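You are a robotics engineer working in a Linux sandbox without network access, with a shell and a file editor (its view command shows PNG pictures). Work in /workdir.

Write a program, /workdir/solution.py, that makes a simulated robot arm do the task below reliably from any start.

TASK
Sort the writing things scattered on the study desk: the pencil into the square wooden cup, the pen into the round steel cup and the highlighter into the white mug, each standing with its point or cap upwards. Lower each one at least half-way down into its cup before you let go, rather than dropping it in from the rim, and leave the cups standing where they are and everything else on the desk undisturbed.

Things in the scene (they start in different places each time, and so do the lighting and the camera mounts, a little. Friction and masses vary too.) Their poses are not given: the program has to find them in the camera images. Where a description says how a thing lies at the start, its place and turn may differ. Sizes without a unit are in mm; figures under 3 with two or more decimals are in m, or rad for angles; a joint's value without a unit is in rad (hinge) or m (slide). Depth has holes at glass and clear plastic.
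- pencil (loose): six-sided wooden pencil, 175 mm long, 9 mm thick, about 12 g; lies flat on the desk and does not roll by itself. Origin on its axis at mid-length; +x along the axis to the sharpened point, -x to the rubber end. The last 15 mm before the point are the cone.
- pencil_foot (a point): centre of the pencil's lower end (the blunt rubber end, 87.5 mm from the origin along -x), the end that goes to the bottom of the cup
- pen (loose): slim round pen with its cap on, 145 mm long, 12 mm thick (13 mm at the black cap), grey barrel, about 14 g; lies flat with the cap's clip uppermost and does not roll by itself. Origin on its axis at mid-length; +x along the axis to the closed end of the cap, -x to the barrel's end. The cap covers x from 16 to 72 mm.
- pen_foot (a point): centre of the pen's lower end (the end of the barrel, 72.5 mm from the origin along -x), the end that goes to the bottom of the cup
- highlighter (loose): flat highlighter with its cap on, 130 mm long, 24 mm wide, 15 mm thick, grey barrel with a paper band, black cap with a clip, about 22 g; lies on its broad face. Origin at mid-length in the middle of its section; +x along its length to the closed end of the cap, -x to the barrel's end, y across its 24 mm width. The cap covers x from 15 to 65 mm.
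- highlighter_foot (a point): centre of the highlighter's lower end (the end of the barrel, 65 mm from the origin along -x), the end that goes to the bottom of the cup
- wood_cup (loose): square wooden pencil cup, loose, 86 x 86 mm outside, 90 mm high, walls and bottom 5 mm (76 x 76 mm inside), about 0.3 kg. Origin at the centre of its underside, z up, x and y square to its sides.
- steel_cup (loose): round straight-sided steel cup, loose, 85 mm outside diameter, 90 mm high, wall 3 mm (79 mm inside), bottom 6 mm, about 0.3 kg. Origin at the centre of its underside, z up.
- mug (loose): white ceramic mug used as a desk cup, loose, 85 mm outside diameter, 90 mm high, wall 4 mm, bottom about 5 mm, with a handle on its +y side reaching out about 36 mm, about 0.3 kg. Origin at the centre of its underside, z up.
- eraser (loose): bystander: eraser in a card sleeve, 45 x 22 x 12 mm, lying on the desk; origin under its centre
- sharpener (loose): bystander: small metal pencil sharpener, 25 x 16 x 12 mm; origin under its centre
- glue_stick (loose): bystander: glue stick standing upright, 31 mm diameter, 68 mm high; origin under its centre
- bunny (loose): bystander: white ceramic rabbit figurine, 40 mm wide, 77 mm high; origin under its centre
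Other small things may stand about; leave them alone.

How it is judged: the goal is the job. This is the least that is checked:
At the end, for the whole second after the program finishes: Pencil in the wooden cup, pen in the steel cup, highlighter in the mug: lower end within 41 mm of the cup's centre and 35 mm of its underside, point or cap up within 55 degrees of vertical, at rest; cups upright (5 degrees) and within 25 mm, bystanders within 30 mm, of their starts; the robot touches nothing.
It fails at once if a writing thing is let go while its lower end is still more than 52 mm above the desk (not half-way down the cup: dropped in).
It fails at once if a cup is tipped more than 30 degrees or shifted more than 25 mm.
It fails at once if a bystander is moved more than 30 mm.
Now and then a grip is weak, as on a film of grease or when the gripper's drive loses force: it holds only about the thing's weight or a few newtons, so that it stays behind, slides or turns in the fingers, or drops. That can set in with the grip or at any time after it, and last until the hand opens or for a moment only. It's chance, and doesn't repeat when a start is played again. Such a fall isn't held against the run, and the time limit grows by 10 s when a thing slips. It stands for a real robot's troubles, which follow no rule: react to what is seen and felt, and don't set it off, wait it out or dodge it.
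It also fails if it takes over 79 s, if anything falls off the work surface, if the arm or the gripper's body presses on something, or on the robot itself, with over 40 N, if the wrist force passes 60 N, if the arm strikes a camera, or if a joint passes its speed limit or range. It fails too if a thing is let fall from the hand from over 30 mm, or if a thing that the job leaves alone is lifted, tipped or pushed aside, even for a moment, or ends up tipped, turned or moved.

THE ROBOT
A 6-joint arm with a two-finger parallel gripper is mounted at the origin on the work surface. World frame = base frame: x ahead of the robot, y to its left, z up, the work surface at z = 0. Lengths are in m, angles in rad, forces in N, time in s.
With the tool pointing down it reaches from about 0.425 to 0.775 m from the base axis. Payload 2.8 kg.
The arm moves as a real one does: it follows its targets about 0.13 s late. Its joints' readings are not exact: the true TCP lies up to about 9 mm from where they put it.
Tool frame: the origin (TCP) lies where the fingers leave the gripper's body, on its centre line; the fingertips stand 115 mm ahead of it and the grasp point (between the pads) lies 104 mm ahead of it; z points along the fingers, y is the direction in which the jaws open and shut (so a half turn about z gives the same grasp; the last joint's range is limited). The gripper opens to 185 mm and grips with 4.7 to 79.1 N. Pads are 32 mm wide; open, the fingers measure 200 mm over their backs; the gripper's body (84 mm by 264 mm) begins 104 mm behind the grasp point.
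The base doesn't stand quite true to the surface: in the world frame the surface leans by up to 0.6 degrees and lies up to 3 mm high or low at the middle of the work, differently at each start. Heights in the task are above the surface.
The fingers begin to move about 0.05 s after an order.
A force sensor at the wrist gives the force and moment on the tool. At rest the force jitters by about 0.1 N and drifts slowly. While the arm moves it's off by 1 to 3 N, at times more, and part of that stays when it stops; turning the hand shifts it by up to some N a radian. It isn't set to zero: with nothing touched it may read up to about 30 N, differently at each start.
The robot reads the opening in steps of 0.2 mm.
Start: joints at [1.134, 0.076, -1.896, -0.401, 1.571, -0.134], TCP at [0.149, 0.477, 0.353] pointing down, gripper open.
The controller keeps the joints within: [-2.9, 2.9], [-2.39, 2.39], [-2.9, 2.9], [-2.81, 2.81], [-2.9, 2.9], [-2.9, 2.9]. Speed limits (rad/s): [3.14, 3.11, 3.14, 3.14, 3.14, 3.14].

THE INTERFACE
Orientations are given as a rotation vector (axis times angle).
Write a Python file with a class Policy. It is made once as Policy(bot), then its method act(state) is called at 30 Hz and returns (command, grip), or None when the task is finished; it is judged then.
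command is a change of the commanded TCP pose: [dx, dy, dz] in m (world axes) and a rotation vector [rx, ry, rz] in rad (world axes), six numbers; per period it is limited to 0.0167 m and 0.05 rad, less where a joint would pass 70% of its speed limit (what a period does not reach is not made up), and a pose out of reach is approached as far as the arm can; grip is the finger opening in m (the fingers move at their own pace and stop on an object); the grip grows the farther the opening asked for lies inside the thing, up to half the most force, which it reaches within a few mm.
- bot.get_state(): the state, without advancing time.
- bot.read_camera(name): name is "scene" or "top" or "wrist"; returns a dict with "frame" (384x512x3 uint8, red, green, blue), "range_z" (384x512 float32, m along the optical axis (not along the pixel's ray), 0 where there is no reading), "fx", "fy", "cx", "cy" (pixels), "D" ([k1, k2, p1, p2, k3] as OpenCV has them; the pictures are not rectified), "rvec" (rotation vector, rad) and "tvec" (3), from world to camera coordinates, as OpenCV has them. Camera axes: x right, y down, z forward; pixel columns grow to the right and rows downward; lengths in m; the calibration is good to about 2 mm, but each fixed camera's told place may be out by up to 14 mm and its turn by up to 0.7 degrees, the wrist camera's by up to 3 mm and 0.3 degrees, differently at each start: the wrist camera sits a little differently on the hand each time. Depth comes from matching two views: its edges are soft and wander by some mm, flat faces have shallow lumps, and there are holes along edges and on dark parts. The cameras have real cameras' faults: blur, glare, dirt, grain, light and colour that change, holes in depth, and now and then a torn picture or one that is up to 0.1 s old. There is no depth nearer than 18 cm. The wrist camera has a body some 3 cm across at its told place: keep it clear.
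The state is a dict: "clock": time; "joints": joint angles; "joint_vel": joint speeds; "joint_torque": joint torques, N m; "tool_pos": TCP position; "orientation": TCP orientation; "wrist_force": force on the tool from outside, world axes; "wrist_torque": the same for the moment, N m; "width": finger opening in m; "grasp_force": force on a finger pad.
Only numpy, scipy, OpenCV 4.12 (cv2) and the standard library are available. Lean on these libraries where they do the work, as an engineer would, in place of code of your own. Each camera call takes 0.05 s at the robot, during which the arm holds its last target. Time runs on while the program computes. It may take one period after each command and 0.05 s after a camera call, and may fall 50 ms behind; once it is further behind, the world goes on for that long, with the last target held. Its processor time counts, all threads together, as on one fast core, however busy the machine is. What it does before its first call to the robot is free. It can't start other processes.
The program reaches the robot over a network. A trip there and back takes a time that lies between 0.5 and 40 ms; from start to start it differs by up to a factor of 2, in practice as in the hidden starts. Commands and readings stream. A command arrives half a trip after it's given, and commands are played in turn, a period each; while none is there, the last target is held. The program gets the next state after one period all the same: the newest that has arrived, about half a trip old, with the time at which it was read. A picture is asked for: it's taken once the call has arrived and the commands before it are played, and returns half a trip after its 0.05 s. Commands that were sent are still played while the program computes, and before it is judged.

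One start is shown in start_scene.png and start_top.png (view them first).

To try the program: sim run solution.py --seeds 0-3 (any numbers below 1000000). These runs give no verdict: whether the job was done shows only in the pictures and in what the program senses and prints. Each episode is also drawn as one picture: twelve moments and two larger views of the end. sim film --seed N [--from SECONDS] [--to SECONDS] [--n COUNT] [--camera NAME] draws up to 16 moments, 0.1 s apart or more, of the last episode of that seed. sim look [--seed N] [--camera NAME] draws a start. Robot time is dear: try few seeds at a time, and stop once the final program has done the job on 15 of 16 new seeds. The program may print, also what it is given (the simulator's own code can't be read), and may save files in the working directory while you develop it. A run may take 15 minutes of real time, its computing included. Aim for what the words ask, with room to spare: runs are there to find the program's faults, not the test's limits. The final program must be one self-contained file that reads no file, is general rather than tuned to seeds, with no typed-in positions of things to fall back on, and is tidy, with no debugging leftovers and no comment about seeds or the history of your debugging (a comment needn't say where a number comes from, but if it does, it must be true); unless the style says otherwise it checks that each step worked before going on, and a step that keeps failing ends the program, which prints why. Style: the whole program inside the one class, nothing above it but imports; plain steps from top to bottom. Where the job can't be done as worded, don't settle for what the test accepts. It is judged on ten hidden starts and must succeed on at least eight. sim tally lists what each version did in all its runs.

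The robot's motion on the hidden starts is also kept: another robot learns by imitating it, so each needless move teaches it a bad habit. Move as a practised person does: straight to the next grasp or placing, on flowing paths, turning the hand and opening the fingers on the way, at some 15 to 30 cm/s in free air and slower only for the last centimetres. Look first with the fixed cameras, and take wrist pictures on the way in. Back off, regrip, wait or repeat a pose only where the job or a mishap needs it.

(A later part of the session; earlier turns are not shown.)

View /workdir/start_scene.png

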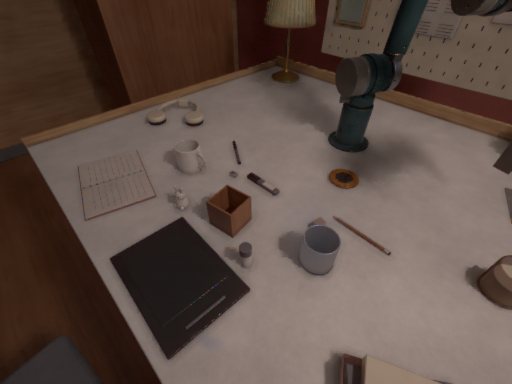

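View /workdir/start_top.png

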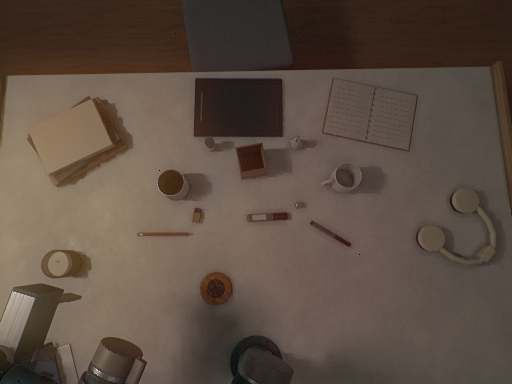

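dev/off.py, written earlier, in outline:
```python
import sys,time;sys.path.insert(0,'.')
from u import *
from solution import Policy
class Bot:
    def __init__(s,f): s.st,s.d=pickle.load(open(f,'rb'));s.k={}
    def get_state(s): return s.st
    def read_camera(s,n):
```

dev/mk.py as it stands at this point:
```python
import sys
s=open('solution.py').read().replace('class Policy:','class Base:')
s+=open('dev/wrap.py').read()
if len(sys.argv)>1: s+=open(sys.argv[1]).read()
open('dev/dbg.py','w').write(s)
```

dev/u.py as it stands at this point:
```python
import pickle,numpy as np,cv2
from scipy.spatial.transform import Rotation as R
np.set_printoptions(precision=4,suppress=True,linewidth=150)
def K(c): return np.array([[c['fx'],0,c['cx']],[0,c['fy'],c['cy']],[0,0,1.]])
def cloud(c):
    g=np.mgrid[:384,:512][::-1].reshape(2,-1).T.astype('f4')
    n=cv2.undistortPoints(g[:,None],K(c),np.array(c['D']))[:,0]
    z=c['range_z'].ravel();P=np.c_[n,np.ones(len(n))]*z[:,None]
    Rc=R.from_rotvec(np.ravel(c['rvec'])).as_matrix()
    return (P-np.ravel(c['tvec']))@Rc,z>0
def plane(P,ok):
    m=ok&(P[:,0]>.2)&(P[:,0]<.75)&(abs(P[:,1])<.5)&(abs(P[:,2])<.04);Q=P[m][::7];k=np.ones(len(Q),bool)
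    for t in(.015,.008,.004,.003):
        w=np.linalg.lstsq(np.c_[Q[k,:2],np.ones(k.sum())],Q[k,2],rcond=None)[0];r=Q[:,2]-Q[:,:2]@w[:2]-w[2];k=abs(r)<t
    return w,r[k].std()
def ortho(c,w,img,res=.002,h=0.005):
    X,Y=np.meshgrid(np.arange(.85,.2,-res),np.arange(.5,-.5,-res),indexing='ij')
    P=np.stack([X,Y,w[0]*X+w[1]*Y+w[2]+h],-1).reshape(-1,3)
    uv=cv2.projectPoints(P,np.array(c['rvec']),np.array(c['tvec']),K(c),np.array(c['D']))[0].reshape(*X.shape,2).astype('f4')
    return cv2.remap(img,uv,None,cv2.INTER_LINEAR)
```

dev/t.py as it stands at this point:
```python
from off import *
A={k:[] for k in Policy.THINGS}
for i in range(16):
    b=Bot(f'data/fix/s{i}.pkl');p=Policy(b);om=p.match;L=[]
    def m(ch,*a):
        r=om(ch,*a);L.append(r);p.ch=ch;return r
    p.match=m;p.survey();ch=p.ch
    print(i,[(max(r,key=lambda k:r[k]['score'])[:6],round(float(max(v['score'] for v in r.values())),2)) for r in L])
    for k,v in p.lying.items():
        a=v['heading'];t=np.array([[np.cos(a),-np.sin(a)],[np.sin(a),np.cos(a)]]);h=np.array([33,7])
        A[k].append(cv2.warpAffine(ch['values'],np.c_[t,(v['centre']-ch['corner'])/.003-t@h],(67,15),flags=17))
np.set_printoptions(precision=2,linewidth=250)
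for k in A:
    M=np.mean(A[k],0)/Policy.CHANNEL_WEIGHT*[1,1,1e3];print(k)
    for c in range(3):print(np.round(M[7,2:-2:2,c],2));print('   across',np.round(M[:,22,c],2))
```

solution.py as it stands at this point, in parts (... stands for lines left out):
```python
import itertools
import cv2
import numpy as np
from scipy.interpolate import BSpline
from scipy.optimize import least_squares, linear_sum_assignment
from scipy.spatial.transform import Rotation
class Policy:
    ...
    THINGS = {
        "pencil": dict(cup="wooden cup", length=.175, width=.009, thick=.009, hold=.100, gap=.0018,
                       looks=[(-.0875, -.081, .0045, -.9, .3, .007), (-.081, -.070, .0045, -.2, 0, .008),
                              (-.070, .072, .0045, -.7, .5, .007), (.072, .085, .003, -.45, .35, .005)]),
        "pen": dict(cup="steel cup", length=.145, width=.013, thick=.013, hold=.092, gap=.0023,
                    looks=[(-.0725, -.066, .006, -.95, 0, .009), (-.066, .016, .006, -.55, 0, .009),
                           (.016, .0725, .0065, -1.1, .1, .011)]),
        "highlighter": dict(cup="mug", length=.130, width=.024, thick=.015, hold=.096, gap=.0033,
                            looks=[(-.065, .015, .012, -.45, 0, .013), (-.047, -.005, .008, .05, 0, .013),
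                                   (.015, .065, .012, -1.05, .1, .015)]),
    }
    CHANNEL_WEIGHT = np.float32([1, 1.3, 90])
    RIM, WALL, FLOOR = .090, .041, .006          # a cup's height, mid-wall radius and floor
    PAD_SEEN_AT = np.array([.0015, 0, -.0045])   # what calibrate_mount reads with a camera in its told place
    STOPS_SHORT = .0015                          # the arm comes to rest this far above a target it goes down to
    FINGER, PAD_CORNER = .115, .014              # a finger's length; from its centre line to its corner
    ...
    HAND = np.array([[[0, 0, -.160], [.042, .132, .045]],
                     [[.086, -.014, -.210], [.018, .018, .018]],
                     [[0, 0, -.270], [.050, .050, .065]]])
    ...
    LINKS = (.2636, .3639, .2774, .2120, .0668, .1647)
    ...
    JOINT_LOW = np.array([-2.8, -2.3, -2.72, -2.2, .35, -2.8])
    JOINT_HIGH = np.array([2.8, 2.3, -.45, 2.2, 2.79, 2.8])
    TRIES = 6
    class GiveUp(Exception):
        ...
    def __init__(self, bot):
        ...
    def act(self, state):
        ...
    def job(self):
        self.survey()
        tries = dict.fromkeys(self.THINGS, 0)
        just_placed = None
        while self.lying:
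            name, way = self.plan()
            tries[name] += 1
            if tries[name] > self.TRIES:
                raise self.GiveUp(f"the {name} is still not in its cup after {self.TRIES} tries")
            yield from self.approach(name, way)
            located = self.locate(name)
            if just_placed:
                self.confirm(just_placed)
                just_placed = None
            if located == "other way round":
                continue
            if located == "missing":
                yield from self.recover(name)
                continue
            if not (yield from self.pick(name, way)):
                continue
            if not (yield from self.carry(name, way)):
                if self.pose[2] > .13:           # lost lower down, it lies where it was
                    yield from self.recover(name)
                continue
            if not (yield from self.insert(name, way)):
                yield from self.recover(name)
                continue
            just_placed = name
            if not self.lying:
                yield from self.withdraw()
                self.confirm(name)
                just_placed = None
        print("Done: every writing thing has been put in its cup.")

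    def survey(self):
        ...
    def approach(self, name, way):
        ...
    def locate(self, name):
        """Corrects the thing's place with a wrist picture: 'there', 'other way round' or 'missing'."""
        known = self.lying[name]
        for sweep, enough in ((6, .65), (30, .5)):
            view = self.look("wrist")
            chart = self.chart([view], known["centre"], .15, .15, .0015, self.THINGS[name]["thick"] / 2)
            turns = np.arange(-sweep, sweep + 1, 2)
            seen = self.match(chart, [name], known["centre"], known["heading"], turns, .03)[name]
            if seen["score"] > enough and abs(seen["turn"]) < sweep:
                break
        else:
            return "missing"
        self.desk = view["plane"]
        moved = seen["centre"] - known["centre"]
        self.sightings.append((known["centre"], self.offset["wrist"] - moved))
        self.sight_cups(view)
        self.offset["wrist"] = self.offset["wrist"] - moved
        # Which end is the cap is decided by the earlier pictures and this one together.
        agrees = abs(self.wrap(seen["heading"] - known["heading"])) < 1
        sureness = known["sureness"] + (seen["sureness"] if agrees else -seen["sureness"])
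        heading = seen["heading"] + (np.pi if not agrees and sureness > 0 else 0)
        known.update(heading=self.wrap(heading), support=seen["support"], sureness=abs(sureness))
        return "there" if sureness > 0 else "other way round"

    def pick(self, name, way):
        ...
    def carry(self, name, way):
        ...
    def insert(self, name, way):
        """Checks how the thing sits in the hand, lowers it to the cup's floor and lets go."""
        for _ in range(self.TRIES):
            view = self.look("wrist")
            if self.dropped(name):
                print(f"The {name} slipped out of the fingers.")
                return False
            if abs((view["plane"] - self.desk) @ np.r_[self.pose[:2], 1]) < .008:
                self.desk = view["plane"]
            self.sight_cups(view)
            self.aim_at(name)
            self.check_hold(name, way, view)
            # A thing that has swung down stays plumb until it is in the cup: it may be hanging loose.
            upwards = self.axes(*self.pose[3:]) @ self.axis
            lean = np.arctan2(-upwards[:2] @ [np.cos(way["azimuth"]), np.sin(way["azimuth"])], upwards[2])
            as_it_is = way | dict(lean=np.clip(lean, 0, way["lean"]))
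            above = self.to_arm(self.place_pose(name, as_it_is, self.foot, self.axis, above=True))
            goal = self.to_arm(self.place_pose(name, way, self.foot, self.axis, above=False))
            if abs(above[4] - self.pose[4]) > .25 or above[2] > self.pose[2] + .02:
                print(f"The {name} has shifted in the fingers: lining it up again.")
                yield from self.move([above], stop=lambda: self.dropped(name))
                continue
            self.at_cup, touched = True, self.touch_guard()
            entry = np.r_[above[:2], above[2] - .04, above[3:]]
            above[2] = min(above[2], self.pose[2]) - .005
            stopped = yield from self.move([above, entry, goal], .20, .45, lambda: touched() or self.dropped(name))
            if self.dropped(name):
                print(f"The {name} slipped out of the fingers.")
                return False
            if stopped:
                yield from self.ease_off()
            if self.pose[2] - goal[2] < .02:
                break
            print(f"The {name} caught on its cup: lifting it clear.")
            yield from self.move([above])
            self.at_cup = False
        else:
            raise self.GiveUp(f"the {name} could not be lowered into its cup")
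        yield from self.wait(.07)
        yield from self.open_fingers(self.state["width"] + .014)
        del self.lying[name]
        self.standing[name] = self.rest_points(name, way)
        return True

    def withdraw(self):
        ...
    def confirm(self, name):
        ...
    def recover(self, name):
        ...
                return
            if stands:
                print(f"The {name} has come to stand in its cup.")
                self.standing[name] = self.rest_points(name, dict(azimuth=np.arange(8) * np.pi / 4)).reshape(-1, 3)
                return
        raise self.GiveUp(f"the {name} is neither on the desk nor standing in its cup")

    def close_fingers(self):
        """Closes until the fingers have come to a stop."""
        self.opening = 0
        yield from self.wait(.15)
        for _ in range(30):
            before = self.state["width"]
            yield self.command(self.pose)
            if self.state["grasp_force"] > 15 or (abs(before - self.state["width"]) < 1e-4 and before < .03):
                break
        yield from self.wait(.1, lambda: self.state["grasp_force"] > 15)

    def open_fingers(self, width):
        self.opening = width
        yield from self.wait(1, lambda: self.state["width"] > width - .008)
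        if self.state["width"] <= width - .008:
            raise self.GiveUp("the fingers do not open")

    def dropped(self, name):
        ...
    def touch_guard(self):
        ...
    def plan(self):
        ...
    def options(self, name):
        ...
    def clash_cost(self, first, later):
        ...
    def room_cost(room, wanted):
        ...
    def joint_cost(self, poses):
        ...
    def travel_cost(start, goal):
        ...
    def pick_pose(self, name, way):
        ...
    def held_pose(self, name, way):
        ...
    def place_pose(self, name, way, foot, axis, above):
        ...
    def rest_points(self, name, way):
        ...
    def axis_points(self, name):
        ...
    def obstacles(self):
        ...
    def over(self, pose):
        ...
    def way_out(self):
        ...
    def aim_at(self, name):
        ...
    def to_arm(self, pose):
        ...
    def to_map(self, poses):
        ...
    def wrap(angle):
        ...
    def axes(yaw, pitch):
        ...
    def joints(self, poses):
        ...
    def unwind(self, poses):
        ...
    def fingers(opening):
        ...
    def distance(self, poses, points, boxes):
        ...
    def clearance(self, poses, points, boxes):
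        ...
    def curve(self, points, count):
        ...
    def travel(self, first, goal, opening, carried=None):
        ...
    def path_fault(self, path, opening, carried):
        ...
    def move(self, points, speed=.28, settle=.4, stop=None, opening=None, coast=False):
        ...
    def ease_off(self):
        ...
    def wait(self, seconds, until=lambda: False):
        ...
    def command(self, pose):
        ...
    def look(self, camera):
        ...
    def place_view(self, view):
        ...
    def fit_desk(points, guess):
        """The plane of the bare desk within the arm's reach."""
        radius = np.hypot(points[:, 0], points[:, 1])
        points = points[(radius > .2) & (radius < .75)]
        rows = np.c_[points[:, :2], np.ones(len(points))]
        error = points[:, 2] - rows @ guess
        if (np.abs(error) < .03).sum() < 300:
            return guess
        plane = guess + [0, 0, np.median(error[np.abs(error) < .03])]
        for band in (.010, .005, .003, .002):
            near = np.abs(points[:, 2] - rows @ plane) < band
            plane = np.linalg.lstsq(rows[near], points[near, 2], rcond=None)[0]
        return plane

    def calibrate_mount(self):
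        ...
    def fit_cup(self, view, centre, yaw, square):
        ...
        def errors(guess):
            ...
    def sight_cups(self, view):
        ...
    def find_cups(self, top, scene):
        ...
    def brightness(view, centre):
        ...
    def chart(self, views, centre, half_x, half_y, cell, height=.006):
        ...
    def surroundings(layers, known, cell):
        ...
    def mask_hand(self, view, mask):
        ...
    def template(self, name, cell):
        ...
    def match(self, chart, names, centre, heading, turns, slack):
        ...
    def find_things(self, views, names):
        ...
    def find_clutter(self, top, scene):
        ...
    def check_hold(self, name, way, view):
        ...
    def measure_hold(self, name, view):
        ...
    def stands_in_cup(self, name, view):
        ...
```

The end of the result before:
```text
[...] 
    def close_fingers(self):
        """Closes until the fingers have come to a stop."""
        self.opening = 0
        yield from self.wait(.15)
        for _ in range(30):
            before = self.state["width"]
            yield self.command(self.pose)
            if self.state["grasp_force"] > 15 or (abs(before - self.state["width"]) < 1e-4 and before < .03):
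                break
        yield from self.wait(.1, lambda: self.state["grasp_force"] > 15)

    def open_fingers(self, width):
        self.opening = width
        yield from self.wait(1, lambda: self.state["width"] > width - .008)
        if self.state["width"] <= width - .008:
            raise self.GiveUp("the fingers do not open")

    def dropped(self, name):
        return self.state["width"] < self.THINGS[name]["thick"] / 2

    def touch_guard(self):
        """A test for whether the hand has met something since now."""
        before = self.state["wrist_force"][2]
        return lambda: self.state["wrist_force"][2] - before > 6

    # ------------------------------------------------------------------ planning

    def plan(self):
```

```bash
cd /workdir; python3 - <<'E'
s=open('solution.py').read()
def rep(a,b):
    global s
    assert s.count(a)==1,a
    s=s.replace(a,b)
def between(a,b,new):
    global s
    i=s.index(a);j=s.index(b,i);s=s[:i]+new+s[j:]
between("    def close_fingers","    def open_fingers",'''    def close_fingers(self):
        """Closes until the fingers grip firmly or have come to a stop."""
        self.opening = 0
        widths = []
        while self.state["grasp_force"] < 15 and (len(widths) < 10 or widths[-5] - widths[-1] > .0003):
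            yield self.command(self.pose)
            widths.append(self.state["width"])

''')
rep('''known["heading"], turns, .03)[name]''','''known["heading"], turns, slack)[name]''')
rep('''        for sweep, enough in ((6''','''        slack = .03 if self.sightings else .045
        for sweep, enough in ((6''')
rep("if self.pose[2] - goal[2] < .02:","if self.pose[2] - goal[2] < .015:")
open('solution.py','w').write(s)
E
cat > dev/l.py <<'E'
from off import *
import copy
rng=np.random.default_rng(0);bad=0;n=0;fails=0
for i in range(48):
    b=Bot(f'data/fix/s{i}.pkl');p=Policy(b);ref=None
    for k in range(3):
        t,sc=p.look('top'),p.look('scene');c=p.find_cups(t,sc)
        if not c: fails+=1;print(i,k,'no cups');continue
        if ref is None: ref=c;off=p.offset['scene'].copy()
        e=max(np.linalg.norm(c[m]['centre']-ref[m]['centre']) for m in c);dy=np.degrees(abs((c['wooden cup']['yaw']-ref['wooden cup']['yaw']+np.pi/4)%(np.pi/2)-np.pi/4))
        if e>.003 or dy>3:print(i,k,e,dy)
        a=rng.uniform(0,6.3);p.offset['scene']=off+.045*np.array([np.cos(a),np.sin(a)]);p.place_view(sc);c=p.find_cups(t,sc);n+=1
        if not c or np.linalg.norm(p.offset['scene']-off)>.005:bad+=1
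        p.offset['scene']=off.copy()
print(fails,bad,n)
E
OMP_NUM_THREADS=1 python3 dev/l.py; python3 dev/mk.py; sim run dev/dbg.py --seeds 112,105,113,127 | grep -v -E "printed|Done|drawn| stands .* True| pick True"
```

```text
0 1 0.0016933225175215511 3.923745939485031
0 2 0.0015056348749140625 4.864414387459498
7 1 0.0014667396007409705 4.084938416126113
23 1 0.0010660631190545697 3.433476466914696
29 2 0.003109562318230479 2.7893693567809255
33 1 0.0015091215521580133 3.1542413577950827
47 2 0.0016795581992920994 3.994853187948286
0 0 144
seed 112: ran (27.2 s, 0.5 s of it while the program computed)
  peaks (forces smoothed over 0.04 s; joint_speed as a share of its limit): {'wrist_N': 3.07, 'joint_speed': 0.62}
    tag 56797568
    0.00 plan highlighter -1.0 16 280 0.0 0.046
    2.02  loc there 0.83 7.3 [-4.353 19.243] [ 0.    -0.005 -0.003] 2
    5.05  hold wrist True [-0. -0.  0.] 0.0 off [-3.773 15.928] [-3.739 15.734] 2 dz 0.0 w 23.7 F 39.5
    6.27 plan pen 1.0 16 60 0.0 0.035
    9.03  loc there 0.93 6.6 [ 4.301 15.674] [ 0.009 -0.001 -0.005] 3
    12.64  hold wrist True [0.105 0.    2.708] 1.6 off [ 2.18  17.858] [ 2.191 17.905] 5 dz 0.0 w 10.4 F 39.5
    13.86 plan pencil 1.0 8 198 0.0 0.031
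    15.56  loc there 0.87 2.5 [ 0.966 16.977] [ 0.006 -0.004 -0.005] 7
    20.63  hold wrist True [-1.708  0.    -1.121] 0.5 off [ 7.685 22.875] [ 4.035 23.385] 9 dz 0.0 w 8.0 F 39.5
    25.74 PENCIL foot [-38.   2.] lean 40
    slow [(0.0, 0.57)]
seed 105: ran (24.93 s, 0.5 s of it while the program computed)
  peaks (forces smoothed over 0.04 s; joint_speed as a share of its limit): {'wrist_N': 3.85, 'joint_speed': 0.6}
    tag 99123472
    0.00 plan pencil -1.0 16 101 0.0 0.031
    2.26  loc there 0.77 1.7 [ 9.463 20.413] [-0.007  0.004  0.004] 1
    5.75  hold wrist True [ 0. -0.  0.] 0.0 off [10.652 21.077] [12.071 21.869] 2 dz 0.0 w 7.5 F 39.5
    6.97 plan pen 1.0 8 240 0.0 0.035
    8.73  loc there 0.92 6.6 [12.001 21.735] [-0.007  0.001  0.006] 3
    11.88  hold wrist True [0.543 0.    2.195] 1.3 off [12.301 24.187] [12.387 25.07 ] 5 dz 0.0 w 10.7 F 39.5
    13.09 plan highlighter 1.0 16 260 0.0 0.046
    14.96  loc there 0.97 12.4 [15.727 20.003] [-0.009  0.001  0.007] 6
    18.07  hold wrist True [-0.468  0.    -2.005] 1.1 off [13.108 26.654] [13.043 26.968] 7 dz 0.0 w 23.7 F 39.5
    23.48 PENCIL foot [ 4. 36.] lean 39
    slow [(0.0, 0.58)]
seed 113: ran (27.62 s, 0.51 s of it while the program computed)
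  peaks (forces smoothed over 0.04 s; joint_speed as a share of its limit): {'wrist_N': 2.87, 'joint_speed': 0.6}
    tag 19196900
    0.00 plan pencil 1.0 16 178 0.0 0.031
    2.57  loc there 0.78 1.6 [10.639  7.302] [-0.001  0.01   0.   ] 1
    5.78  hold wrist True [-0.587  0.    -1.174] 0.6 off [11.249 12.557] [11.281 12.832] 2 dz 0.0 w 7.7 F 39.5
    7.04 plan highlighter 1.0 16 60 0.0 0.046
    10.41  loc there 0.96 11.6 [14.404  0.883] [0.005 0.007 0.002] 3
    13.57  hold wrist True [-0.185  0.    -3.232] 1.8 off [12.325  8.861] [12.253  9.16 ] 4 dz 0.0 w 23.7 F 39.3
    14.80 plan pen -1.0 16 220 0.0 0.035
    16.37  loc there 0.84 4.3 [12.325  8.861] [-0.003  0.003  0.003] 5
    The pen slipped out of the fingers.
    18.20 plan pen -1.0 16 220 0.0 0.035
    18.70  loc there 0.81 3.4 [16.808  8.684] [-0.003  0.003  0.003] 6
    21.79  hold wrist True [-0. -0.  0.] 0.0 off [14.447  8.643] [16.808  8.684] 6 dz 14.7 w 10.7 F 39.5
    26.16 PENCIL foot [ 2. 36.] lean 40
    slow [(0.0, 0.58)]
seed 127: ran (26.72 s, 0.5 s of it while the program computed)
  peaks (forces smoothed over 0.04 s; joint_speed as a share of its limit): {'wrist_N': 4.04, 'joint_speed': 0.59}
    tag 14045932
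    0.00 plan highlighter 1.0 8 60 0.0 0.046
    2.30  loc there 0.94 14.3 [ 2.084 11.818] [ 0.002  0.003 -0.004] 2
    5.86  hold wrist True [ 0.334  0.    -1.876] 1.1 off [ 5.292 10.992] [ 5.227 10.999] 4 dz 0.0 w 23.7 F 39.5
    7.09 plan pen 1.0 16 260 0.0 0.035
    9.72  loc there 0.92 8.6 [ 3.62  12.298] [ 0.005 -0.    -0.005] 6
    12.97  hold wrist True [0.7   0.    2.415] 1.3 off [ 5.004 15.383] [ 4.645 16.247] 8 dz 0.0 w 10.5 F 39.5
    14.20 plan pencil 1.0 0 107 0.0 0.031
    15.93  loc there 0.84 2.7 [ 6.809 12.987] [ 0.01   0.004 -0.006] 9
    20.55  hold wrist True [-1.402  0.     0.246] 0.1 off [ 3.554 10.001] [4.746 9.007] 10 dz 0.0 w 8.3 F 39.5
    25.24 PENCIL foot [ 1. 37.] lean 40
    slow [(0.0, 0.58)]
4 run
```

```bash
cd /workdir; cat > dev/n.py <<'E'
from u import *
import glob,os
for f in sorted(glob.glob('data/run_*'),key=os.path.getmtime)[-22:]:
    log,ev,_=pickle.load(open(f,'rb'));o=[]
    for i,(n,c) in enumerate(ev):
        if n=='act':st=c
        if n=='wrist' and i>3 and st['grasp_force']>5:
            P,ok=cloud(c);P=P.reshape(384,512,3)[::4,::4][ok.reshape(384,512)[::4,::4]];r=np.hypot(P[:,0],P[:,1]);m=(r>.2)&(r<.75)&(abs(P[:,2])<.03);o.append(int(m.sum()))
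            if '19196900' in f:cv2.imwrite('m.png',c['frame'][...,::-1])
    print(f,o)
E
python3 dev/n.py
```

View /workdir/m.png

```text
data/run_21127300.pkl [3706, 4278, 2702]
data/run_18955025.pkl [1991, 3267, 3237]
data/run_44937710.pkl [2998, 4531, 2688]
data/run_40736302.pkl [4776, 2470, 2778]
data/run_05964446.pkl [1743, 4257, 3346]
data/run_74516144.pkl [1208, 3184, 1853]
data/run_47841980.pkl [3932, 2597, 1687]
data/run_51911636.pkl [2585, 3229, 2496]
data/run_26672049.pkl [3031, 3087, 1537]
data/run_22434209.pkl [3266, 2369, 2520]
data/run_34557149.pkl [4176, 2652, 3049]
data/run_83577717.pkl [3188, 2019, 3147]
data/run_92966581.pkl [2379, 4379, 1612]
data/run_44058873.pkl [3446, 3955, 2125]
data/run_39416199.pkl [2005, 2703, 4385]
data/run_91454355.pkl [2474, 3267, 2765, 4549]
data/run_99210169.pkl [4142, 4083, 4421]
data/run_87249920.pkl [2190, 3173, 4835]
data/run_14045932.pkl [3335, 4033, 2501]
data/run_99123472.pkl [4448, 1821, 3390]
data/run_56797568.pkl [2579, 4284, 1252]
data/run_19196900.pkl [1898, 3281, 862]
```

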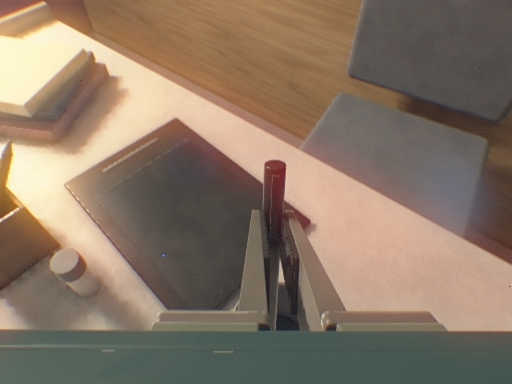

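```bash
cd /workdir; sed -i 's/(np.abs(error) < .03).sum() < 300/(np.abs(error) < .03).sum() < 1200/; s/np.r_\[self.pose\[:2\], 1\]) < .008/np.r_[self.pose[:2], 1]) < .006/; s/"""The plane of the bare desk within the arm.s reach."""/"""The plane of the bare desk within the arm'"'"'s reach; the guess if too little of it shows."""/' solution.py
OMP_NUM_THREADS=1 python3 dev/off.py | awk '{print $1,$3,$5,$7}' | sort -k2 | uniq -c -f1; OMP_NUM_THREADS=1 python3 dev/off.py | grep -c GiveUp; awk 'length>120' solution.py; sed -n '305,640p' solution.py
```

```text
     48 0 0, 0, 0}
0
        foot = np.asarray(rise)[..., None] * axes[..., 2, :] - np.asarray(thing["hold"] + way["extra"])[..., None] * axis
                                            flags=cv2.INTER_LINEAR | cv2.WARP_INVERSE_MAP) for key in ("values", "known"))
                ground = cv2.getRectSubPix(chart["ground"], (1, 1), tuple((fit["centre"] - chart["corner"]) / cell)).item()
        low = np.c_[np.argwhere(relief.T > .005) * chart["cell"] + chart["corner"], np.full((relief > .005).sum(), .012)]

    # ------------------------------------------------------------------ planning

    def plan(self):
        """Chooses the order, the grasps and the sides to come to the cups from; gives the first."""
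        options = {name: self.options(name) for name in self.lying}
        best = (np.inf, None, None)
        clashes = {(a, b): self.clash_cost(options[a], options[b])
                   for a, b in itertools.permutations(options, 2)}
        for order in itertools.permutations(options):
            index = dict(zip(order, np.ix_(*(range(len(options[name]["cost"])) for name in order))))
            total = self.travel_cost(self.pose, options[order[0]]["pick"][index[order[0]]])
            for name in order:
                total = total + options[name]["cost"][index[name]]
            for a, b in zip(order, order[1:]):
                total = total + self.travel_cost(options[a]["place"][index[a]], options[b]["pick"][index[b]])
            for a, b in itertools.combinations(order, 2):
                total = total + clashes[a, b][index[a], index[b]]
            if total.min() < best[0]:
                best = (total.min(), order[0], np.unravel_index(total.argmin(), total.shape)[0])
        cost, name, choice = best
        if name is None:
            raise self.GiveUp("what already stands in the cups blocks every way to go on")
        return name, {key: value[choice] for key, value in options[name]["ways"].items()}

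    def options(self, name):
        """The best ways to handle one thing, with their costs in seconds."""
        thing = self.THINGS[name]
        cup = self.cups[thing["cup"]]
        if cup["square"]:
            # The pencil must lean square to a wall, or its foot ends up in a corner.
            azimuths, leans = cup["yaw"] + np.arange(4) * np.pi / 2, np.radians([20, 28])
        else:
            azimuths, leans = np.arange(18) * np.pi / 9, np.radians([20])
        grasps = itertools.product((1, -1), np.radians([0, 8, 16, 24]), (0, -.012, .012, .024), (.022, .012))
        side, tilt, extra, slack = np.array(list(grasps)).T
        grasp = dict(side=side, tilt=tilt, extra=extra, opening=thing["width"] + slack)
        others = [self.axis_points(other) for other in self.lying if other != name]
        obstacles = np.vstack([self.obstacles(), *others])
        pick = self.pick_pose(name, grasp)
        near = obstacles[np.linalg.norm(obstacles[:, :2] - pick[0, :2], axis=1) < .25]
        # The camera sees how a thing is held best from the side of its foot.
        cost = 1.5 * (side < 0) + 8 * (tilt - .25) ** 2 + 60 * np.abs(extra) + 100 * (slack.max() - slack)
        cost += self.joint_cost(pick) + self.joint_cost(self.over(pick))
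        cost += self.room_cost(self.clearance(pick, near[near[:, 2] > .06], self.HAND), .020)
        near = near[np.linalg.norm(near[:, :2] - pick[0, :2], axis=1) < .12]
        for opening in np.unique(grasp["opening"]):
            these = grasp["opening"] == opening
            cost[these] += self.room_cost(self.clearance(pick[these], near, self.fingers(opening)), .006)
        # Of the grasps with the same side and tilt, only the best goes on.
        keep = cost.reshape(8, -1).argmin(axis=1) + np.arange(8) * len(cost) // 8
        which, azimuth, lean = (grid.ravel() for grid in np.meshgrid(keep, azimuths, leans))
        ways = {key: value[which] for key, value in grasp.items()} | dict(azimuth=azimuth, lean=lean)
        pick, cost = pick[which], cost[which] + 8 * (lean - lean.min())
        place, above = (self.place_pose(name, ways, *self.held_pose(name, ways), flag) for flag in (False, True))
        cost += self.joint_cost(place) + self.joint_cost(above) + self.travel_cost(pick, place)
        cost += self.room_cost(self.clearance(place, obstacles[obstacles[:, 2] > .06], self.HAND), .030)
        keep = np.argsort(cost)[:min(40, np.isfinite(cost).sum())]
        if not len(keep):
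            raise self.GiveUp(f"the {name} or its cup is out of the hand's reach")
        ways = {key: value[keep] for key, value in ways.items()}
        return dict(ways=ways, cost=cost[keep], pick=pick[keep], place=place[keep],
                    rest=self.rest_points(name, ways))

    def clash_cost(self, first, later):
        """What it costs to handle a later thing with the first one standing in its cup."""
        room = np.minimum(*(self.distance(later[key], first["rest"].reshape(-1, 3), self.HAND)
                            for key in ("pick", "place")))
        return self.room_cost(room.reshape(len(room), len(first["rest"]), -1).min(axis=2).T, .040)

    @staticmethod
    def room_cost(room, wanted):
        return np.where(room > wanted / 8, 8 * np.maximum(1 - room / wanted, 0) ** 2, np.inf)

    def joint_cost(self, poses):
        """Grows as a joint nears the end of its range or the forearm's end nears the desk."""
        joints = self.joints(poses)
        spare = np.minimum(joints - self.JOINT_LOW, self.JOINT_HIGH - joints)
        shoulder, upper, fore = self.LINKS[:3]
        height = shoulder + upper * np.cos(joints[..., 1]) + fore * np.cos(joints[..., 1] - joints[..., 2])
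        cost = 20 * (np.maximum(.2 - spare[..., :5], 0) ** 2).sum(axis=-1) + self.room_cost(height - .075, .08)
        return np.where((spare > 0).all(axis=-1), cost, np.inf)

    @staticmethod
    def travel_cost(start, goal):
        step = goal - start
        shift, turn = np.linalg.norm(step[..., :3], axis=-1) / .27, np.linalg.norm(step[..., 3:], axis=-1) / 1.3
        return np.maximum(shift, turn) + .3 * (shift + turn)

    def pick_pose(self, name, way):
        """The pinch, in the map. Side 1 has the camera towards the foot, side -1 towards the cap."""
        thing, lying = self.THINGS[name], self.lying[name]
        along = thing["hold"] + way["extra"] - thing["length"] / 2
        heading = lying["heading"]
        return self.unwind(np.stack([
            lying["centre"][0] + along * np.cos(heading), lying["centre"][1] + along * np.sin(heading),
            lying["support"] + thing["gap"] + self.PAD_CORNER * np.sin(way["tilt"]),
            heading + np.pi * (way["side"] > 0), way["side"] * way["tilt"]], axis=-1))

    def held_pose(self, name, way):
        """The foot, and the direction from foot to cap, in the tool frame right after the pinch."""
        thing = self.THINGS[name]
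        axes = self.axes(0 * way["tilt"], way["side"] * way["tilt"])
        rise = thing["thick"] / 2 - thing["gap"] - self.PAD_CORNER * np.sin(way["tilt"])
        axis = -np.asarray(way["side"])[..., None] * axes[..., 0, :]
        foot = np.asarray(rise)[..., None] * axes[..., 2, :] - np.asarray(thing["hold"] + way["extra"])[..., None] * axis
        return foot, axis

    def place_pose(self, name, way, foot, axis, above):
        """The hand's pose, in the map, with the foot over the cup's mouth or just over its floor.

        The hand is on the side given by the azimuth, and the thing leans away from it.
        """
        thing, azimuth, lean = self.THINGS[name], way["azimuth"], way["lean"]
        centre = self.cups[thing["cup"]]["centre"]
        yaw = azimuth + np.pi * (way["side"] < 0)
        pitch = self.wrap(np.pi / 2 + way["side"] * lean - np.arctan2(-axis[..., 2], axis[..., 0]))
        aside = .004 if above else .043 * np.tan(lean)
        height = self.RIM + .035 if above else self.FLOOR + .003 + thing["thick"] / 5
        target = np.stack([centre[0] + aside * np.cos(azimuth), centre[1] + aside * np.sin(azimuth),
                           height + 0 * azimuth], axis=-1)
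        tips = target - np.einsum("...ij,...j->...i", self.axes(yaw, pitch), foot)
        tips[..., 2] = np.maximum(tips[..., 2], self.RIM)
        return self.unwind(np.concatenate([tips, np.stack([yaw, pitch], axis=-1)], axis=-1))

    def rest_points(self, name, way):
        """Points on the part of a thing that will stick out of its cup, leaning little or fully."""
        thing = self.THINGS[name]
        centre = self.cups[thing["cup"]]["centre"]
        lean, length = np.radians([30, 39, 39]), thing["length"] * np.array([1, 1, .8])
        aside = np.array([.017, .033, .033]) - length * np.sin(lean)
        azimuth = np.asarray(way["azimuth"])[..., None]
        return np.stack([centre[0] + aside * np.cos(azimuth), centre[1] + aside * np.sin(azimuth),
                         .012 + length * np.cos(lean) + 0 * azimuth], axis=-1)

    def axis_points(self, name):
        thing, lying = self.THINGS[name], self.lying[name]
        along = np.linspace(-.5, .5, 15)[:, None] * thing["length"]
        return np.r_[lying["centre"], thing["thick"]] + along * [np.cos(lying["heading"]), np.sin(lying["heading"]), 0]

    def obstacles(self):
        return np.vstack([self.clutter, *self.standing.values()])

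    def over(self, pose):
        """Where the wrist camera gets a good look at what is to be pinched at this pose."""
        back = pose.copy()
        back[..., :3] -= self.axes(pose[..., 3], pose[..., 4]) @ [.02, 0, .11]
        return back

    def way_out(self):
        """The first bend of the next path, if that starts with the fingers in a cup's mouth."""
        if not self.at_cup:
            return []
        self.at_cup = False
        back = -.07 * self.axes(*self.pose[3:])[:, 2] + [0, 0, .04]
        return [self.pose + np.r_[back, 0, 0]]

    def aim_at(self, name):
        """Sets the offset between map and arm from the wrist camera's sightings near a thing's cup."""
        places, offsets = map(np.array, zip(*self.sightings))
        apart = np.linalg.norm(places - self.cups[self.THINGS[name]["cup"]]["centre"], axis=1)
        weights = .7 ** np.arange(len(apart))[::-1] / (apart + .06) ** 2
        self.offset["wrist"] = np.average(offsets, axis=0, weights=weights)

    def to_arm(self, pose):
        xy = pose[:2] - self.offset["wrist"]
        return np.r_[xy, pose[2] + self.desk @ np.r_[xy, 1], pose[3:]]

    def to_map(self, poses):
        mapped = np.array(poses)
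        mapped[..., 2] -= mapped[..., :2] @ self.desk[:2] + self.desk[2]
        mapped[..., :2] += self.offset["wrist"]
        return mapped

    # ------------------------------------------------------------------ geometry of hand and arm

    @staticmethod
    def wrap(angle):
        return (angle + np.pi) % (2 * np.pi) - np.pi

    @staticmethod
    def axes(yaw, pitch):
        """The tool's rotation matrices."""
        angles = np.stack([yaw, -pitch, np.pi + 0 * yaw], axis=-1)
        return Rotation.from_euler("ZYX", angles).as_matrix()

    def joints(self, poses):
        """Inverse kinematics, elbow up; the elbow comes out straight where a pose is out of reach."""
        shoulder, upper, fore, link, side, flange = self.LINKS
        x, y, z = np.moveaxis(self.axes(poses[..., 3], poses[..., 4]), -1, 0)
        wrist = poses[..., :3] - (self.FINGER + flange) * z
        radius = np.maximum(np.hypot(wrist[..., 0], wrist[..., 1]), side)
        base = np.arctan2(wrist[..., 1], wrist[..., 0]) - np.arcsin(side / radius)
        across = np.stack([-np.sin(base), np.cos(base), 0 * base], axis=-1)
        along = np.cross(z, across)
        slope = np.arctan2(along[..., 0] * np.cos(base) + along[..., 1] * np.sin(base), along[..., 2])
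        out = np.sqrt(radius ** 2 - side ** 2) - link * np.sin(slope)
        up = wrist[..., 2] - shoulder - link * np.cos(slope)
        bend = np.arccos(np.clip((out ** 2 + up ** 2 - upper ** 2 - fore ** 2) / (2 * upper * fore), -1, 1))
        lift = np.arctan2(out, up) - np.arctan2(fore * np.sin(bend), upper + fore * np.cos(bend))
        return np.stack([base, lift, -bend, slope - lift - bend, np.arccos(-(z * across).sum(axis=-1)),
                         np.arctan2(-(y * along).sum(axis=-1), (x * along).sum(axis=-1))], axis=-1)

    def unwind(self, poses):
        """Picks the whole number of turns in the yaw that suits the last joint's range."""
        base = self.joints(poses)[..., 0]
        poses[..., 3] = base + self.wrap(poses[..., 3] - base)
        return poses

    @staticmethod
    def fingers(opening):
        return np.array([[[0, 0, -.020], [.017, opening / 2 + .008, .020]],
                         [[0, 0, -.078], [.020, opening / 2 + .016, .038]]])

    def distance(self, poses, points, boxes):
        """From each point to the nearest of the boxes, for the hand at each pose."""
        local = ((points - poses[:, None, :3]) @ self.axes(poses[:, 3], poses[:, 4])).astype(np.float32)
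        gaps = (np.maximum(np.abs(local - centre) - half, 0) for centre, half in np.float32(boxes))
        return np.sqrt(np.min([np.einsum("ijk,ijk->ij", gap, gap) for gap in gaps], axis=0))

    def clearance(self, poses, points, boxes):
        return self.distance(poses, points, boxes).min(axis=1, initial=1)

    # ------------------------------------------------------------------ motion

    def curve(self, points, count):
        """A smooth path from the commanded pose to the last point, drawn towards the others."""
        points = np.array([self.pose, *points])
        degree = min(3, len(points) - 1)
        knots = np.r_[[0] * degree, np.linspace(0, 1, len(points) - degree + 1), [1] * degree]
        return BSpline(knots, points, degree)(np.linspace(0, 1, count))

    def travel(self, first, goal, opening, carried=None):
        """Crosses the desk on the flattest arc that clears everything; True if the load is lost."""
        start = (first or [self.pose])[-1]
        best = (np.inf, None)
        arcs = itertools.product(np.arange(0, .16, .025), (0, -.04, .04, -.08, -.12))
        for rise, outwards in sorted(arcs, key=lambda arc: np.hypot(*arc)):
            middle = [start + share * (goal - start) for share in (.25, .75)]
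            for point in middle:
                point[:2] *= 1 + outwards / np.linalg.norm(point[:2])
                point[2] = max(point[2], goal[2]) + rise
            points = [*first, *middle, goal]
            fault = self.path_fault(self.curve(points, 30), opening, carried)
            if fault < best[0]:
                best = (fault, points)
            if fault <= 0:
                break
        stop = (lambda: self.dropped(carried)) if carried else None
        return (yield from self.move(best[1], stop=stop, opening=opening, coast=True))

    def path_fault(self, path, opening, carried):
        """How far a path falls short of the room it should have, and of the joints' ranges."""
        joints = self.joints(path)
        beyond = np.maximum(self.JOINT_LOW - joints, joints - self.JOINT_HIGH)[:, :5].max(axis=1)
        strain = beyond.max() - max(beyond[0], beyond[-1], 0) - .03
        if strain > 0:
            return .05 + strain
        path, obstacles = self.to_map(path), self.obstacles()
        obstacles = obstacles[obstacles[:, 2] > .04]
        room = self.clearance(path, obstacles, np.vstack([self.HAND, self.fingers(opening or .024)]))
        if carried:
            # Leave room for the thing both as it is held and hanging, should it swing down.
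            for foot in (self.axes(path[:, 3], path[:, 4]) @ self.foot, [0, 0, -np.linalg.norm(self.foot)]):
                gaps = (path[:, :3] + foot)[:, None] - obstacles
                gaps[..., 2] = np.maximum(gaps[..., 2], 0)
                room = np.minimum(room, np.linalg.norm(gaps, axis=2).min(axis=1))
        # Near its ends a path cannot have more room than the ends themselves have.
        share = np.linspace(0, 1, len(room))
        from_start = room[0] - .02 + .12 * np.maximum(share - .2, 0)
        to_goal = room[-1] - .005 + .05 * (1 - share)
        return (np.minimum(.028, np.minimum(from_start, to_goal)) - room).max()

    def move(self, points, speed=.28, settle=.4, stop=None, opening=None, coast=False):
        """Follows a curve with smooth starting and stopping; True if the stop test cut it short."""
        path = self.curve(points, 150)
        twist = np.unwrap(self.joints(path)[:, 5])
        path[:, 3] += twist - np.clip(twist, -2.87, 2.87)
        tcp = path[:, :3] - self.FINGER * self.axes(path[:, 3], path[:, 4])[:, :, 2]
        # Each piece of the path takes as long as the slowest of: fingertips, TCP, turn, joints.
        times = [np.linalg.norm(np.diff(values, axis=0), ord=order, axis=1) / limit for values, order, limit in (
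            (path[:, :3], 2, speed), (tcp, 2, .36), (path[:, 3:], 2, 1.4),
            (np.unwrap(self.joints(path), axis=0), np.inf, 1.95))]
        progress = np.r_[0, np.cumsum(np.linalg.norm(times, ord=8, axis=0) + 1e-9)]
        duration = max(progress[-1] + (.3 + settle) / 2, .35)
        clock = np.arange(.5, np.ceil(duration * 30)) / 30
        pace = (np.sin(np.minimum(clock / .3, 1) * np.pi / 2)
                * np.sin(np.minimum(clock[::-1] / settle, 1) * np.pi / 2)) ** 2
        ticks = np.cumsum(pace) / pace.sum() * progress[-1]
        poses = np.column_stack([np.interp(ticks, progress, column) for column in path.T])
        for count, pose in enumerate(poses):
            if opening is not None and (opening < self.opening - .03 or count > len(poses) / 3):
                self.opening = opening
            step = pose - self.pose
            if stop and stop():
                for share in (.8, .6, .4, .2) if coast else ():
                    yield self.command(self.pose + share * step)
                return True
            yield self.command(pose)
        return False

    def ease_off(self):
        """Takes the pressure off after a touch, by going back to where the hand was stopped."""
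        touch = self.state["tool_pos"][2] + self.FINGER * self.axes(*self.pose[3:])[2, 2]
        while self.pose[2] < touch - 1e-6:
            yield self.command(self.pose + [0, 0, min(touch - self.pose[2], .012), 0, 0])
        yield from self.wait(.15)

    def wait(self, seconds, until=lambda: False):
        for _ in range(round(seconds * 30)):
            if until():
                return
            yield self.command(self.pose)

    def command(self, pose):
        axes = self.axes(*pose[3:])
        position, rotation = pose[:3] - self.FINGER * axes[:, 2], Rotation.from_matrix(axes)
        change = np.r_[position - self.position, (rotation * self.rotation.inv()).as_rotvec()]
        self.pose, self.position, self.rotation = pose, position, rotation
        return change, self.opening

    # ------------------------------------------------------------------ seeing

    def look(self, camera):
        """Takes a picture and gives each pixel its place in the map and its height over the desk."""
        shot = self.bot.read_camera(camera)
        lens = np.array([[shot["fx"], 0, shot["cx"]], [0, shot["fy"], shot["cy"]], [0, 0, 1]])
        depth = shot["range_z"]
        if camera not in self.rays:
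            flat = cv2.initInverseRectificationMap(lens, np.array(shot["D"]), None, np.eye(3),
                                                   depth.shape[::-1], cv2.CV_32FC1)
            self.rays[camera] = np.dstack([*flat, np.ones_like(depth)])
        turn = Rotation.from_rotvec(np.ravel(shot["rvec"])).as_matrix()
        eye = -turn.T @ np.ravel(shot["tvec"])
        view = dict(camera=camera, frame=shot["frame"], lens=lens, distortion=np.array(shot["D"]),
                    turn=turn, valid=depth > 0, local=self.rays[camera] * depth[..., None])
```

```bash
cd /workdir; python3 - <<'E'
s=open('solution.py').read()
def rep(a,b):
    global s
    assert s.count(a)==1,a
    s=s.replace(a,b)
s=s.replace("other way round'","turned'").replace('== "other way round"','== "turned"')
rep('return "there" if sureness > 0 else "other way round"','return "there" if sureness > 0 and abs(seen["turn"]) <= 6 else "turned"')
rep('''            if abs(above[4] - self''','''            if np.isinf(self.joint_cost(goal)) and lean < way["lean"] / 2:
                goal = self.to_arm(self.place_pose(name, as_it_is, self.foot, self.axis, above=False))
            if abs(above[4] - self''')
rep("cost, name, choice = best","_, name, choice = best")
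rep('''        foot = np.asarray(rise)[..., None] * axes[..., 2, :] - np.asarray(thing["hold"] + way["extra"])[..., None] * axis
        return foot, axis
''','''        pinch = np.asarray(rise)[..., None] * axes[..., 2, :]
        return pinch - np.asarray(thing["hold"] + way["extra"])[..., None] * axis, axis
''')
rep('''flags=cv2.INTER_LINEAR | cv2.WARP_INVERSE_MAP) for key in ("values", "known"))''','''flags=cv2.INTER_LINEAR | cv2.WARP_INVERSE_MAP)
                             for key in ("values", "known"))''')
rep('''                ground = cv2.getRectSubPix(chart["ground"], (1, 1), tuple((fit["centre"] - chart["corner"]) / cell)).item()
''','''                pixel = tuple((fit["centre"] - chart["corner"]) / cell)
                ground = cv2.getRectSubPix(chart["ground"], (1, 1), pixel).item()
''')
rep('''        low = np.c_[np.argwhere(relief.T > .005) * chart["cell"] + chart["corner"], np.full((relief > .005).sum(), .012)]
''','''        low = np.argwhere(relief.T > .005) * chart["cell"] + chart["corner"]
        low = np.c_[low, np.full(len(low), .012)]
''')
rep('''    def options(self, name):
        """The best ways to handle one thing, with their costs in seconds."""
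''','''    def options(self, name):
        """The best ways to handle one thing, with their costs in seconds.

        A way gives the camera's side, the hand's tilt, the pinch's extra distance from the foot and
        the fingers' opening at the pick, and the hand's azimuth and the thing's lean at the cup.
        """
''')
open('solution.py','w').write(s)
E
cat > dev/ends.py <<'E'
import sys,glob,os,cv2,numpy as np
T=[]
for s in sys.argv[1:]:
    f=max(glob.glob(f'pics/film_*_{s}.png'),key=os.path.getmtime);im=cv2.imread(f)
    a=cv2.resize(im[450+50:450+190,900+60:900+250],(570,420),interpolation=2);b=cv2.resize(im[675+110:675+290,600+130:600+470],(680,360),interpolation=2)
    b=np.vstack([b,np.zeros((60,680,3),'u1')]);t=np.hstack([a,b]);t=cv2.convertScaleAbs(t,alpha=115/t.mean());cv2.putText(t,s,(580,405),0,1,(0,255,0),2);T.append(t)
cv2.imwrite('m.png',np.vstack([np.hstack(T[i:i+2]) for i in range(0,len(T),2)]))
E
sim run solution.py --seeds 500-507 | grep -v -E "drawn|printed"; python3 dev/ends.py $(seq 500 507)
```

View /workdir/m.png

```text
seed 500: ran (22.07 s, 0.53 s of it while the program computed)
  peaks (forces smoothed over 0.04 s; joint_speed as a share of its limit): {'wrist_N': 4.06, 'joint_speed': 0.53}
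    Done: every writing thing has been put in its cup.
seed 501: ran (23.78 s, 0.52 s of it while the program computed)
  peaks (forces smoothed over 0.04 s; joint_speed as a share of its limit): {'wrist_N': 2.59, 'joint_speed': 0.61}
    Done: every writing thing has been put in its cup.
seed 502: ran (23.07 s, 0.52 s of it while the program computed)
  peaks (forces smoothed over 0.04 s; joint_speed as a share of its limit): {'wrist_N': 4.72, 'joint_speed': 0.61}
    Done: every writing thing has been put in its cup.
seed 503: ran (22.0 s, 0.5 s of it while the program computed)
  peaks (forces smoothed over 0.04 s; joint_speed as a share of its limit): {'wrist_N': 3.13, 'joint_speed': 0.59}
    Done: every writing thing has been put in its cup.
seed 504: ran (21.82 s, 0.47 s of it while the program computed)
  peaks (forces smoothed over 0.04 s; joint_speed as a share of its limit): {'wrist_N': 3.35, 'joint_speed': 0.54}
    Done: every writing thing has been put in its cup.
seed 505: ran (22.07 s, 0.48 s of it while the program computed)
  peaks (forces smoothed over 0.04 s; joint_speed as a share of its limit): {'wrist_N': 3.65, 'joint_speed': 0.61}
    Done: every writing thing has been put in its cup.
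seed 506: ran (24.77 s, 0.48 s of it while the program computed)
  peaks (forces smoothed over 0.04 s; joint_speed as a share of its limit): {'wrist_N': 4.52, 'joint_speed': 0.55}
    The pen slipped out of the fingers.
    Done: every writing thing has been put in its cup.
seed 507: ran (24.26 s, 0.49 s of it while the program computed)
  peaks (forces smoothed over 0.04 s; joint_speed as a share of its limit): {'wrist_N': 3.33, 'joint_speed': 0.58}
    Done: every writing thing has been put in its cup.
8 run
```

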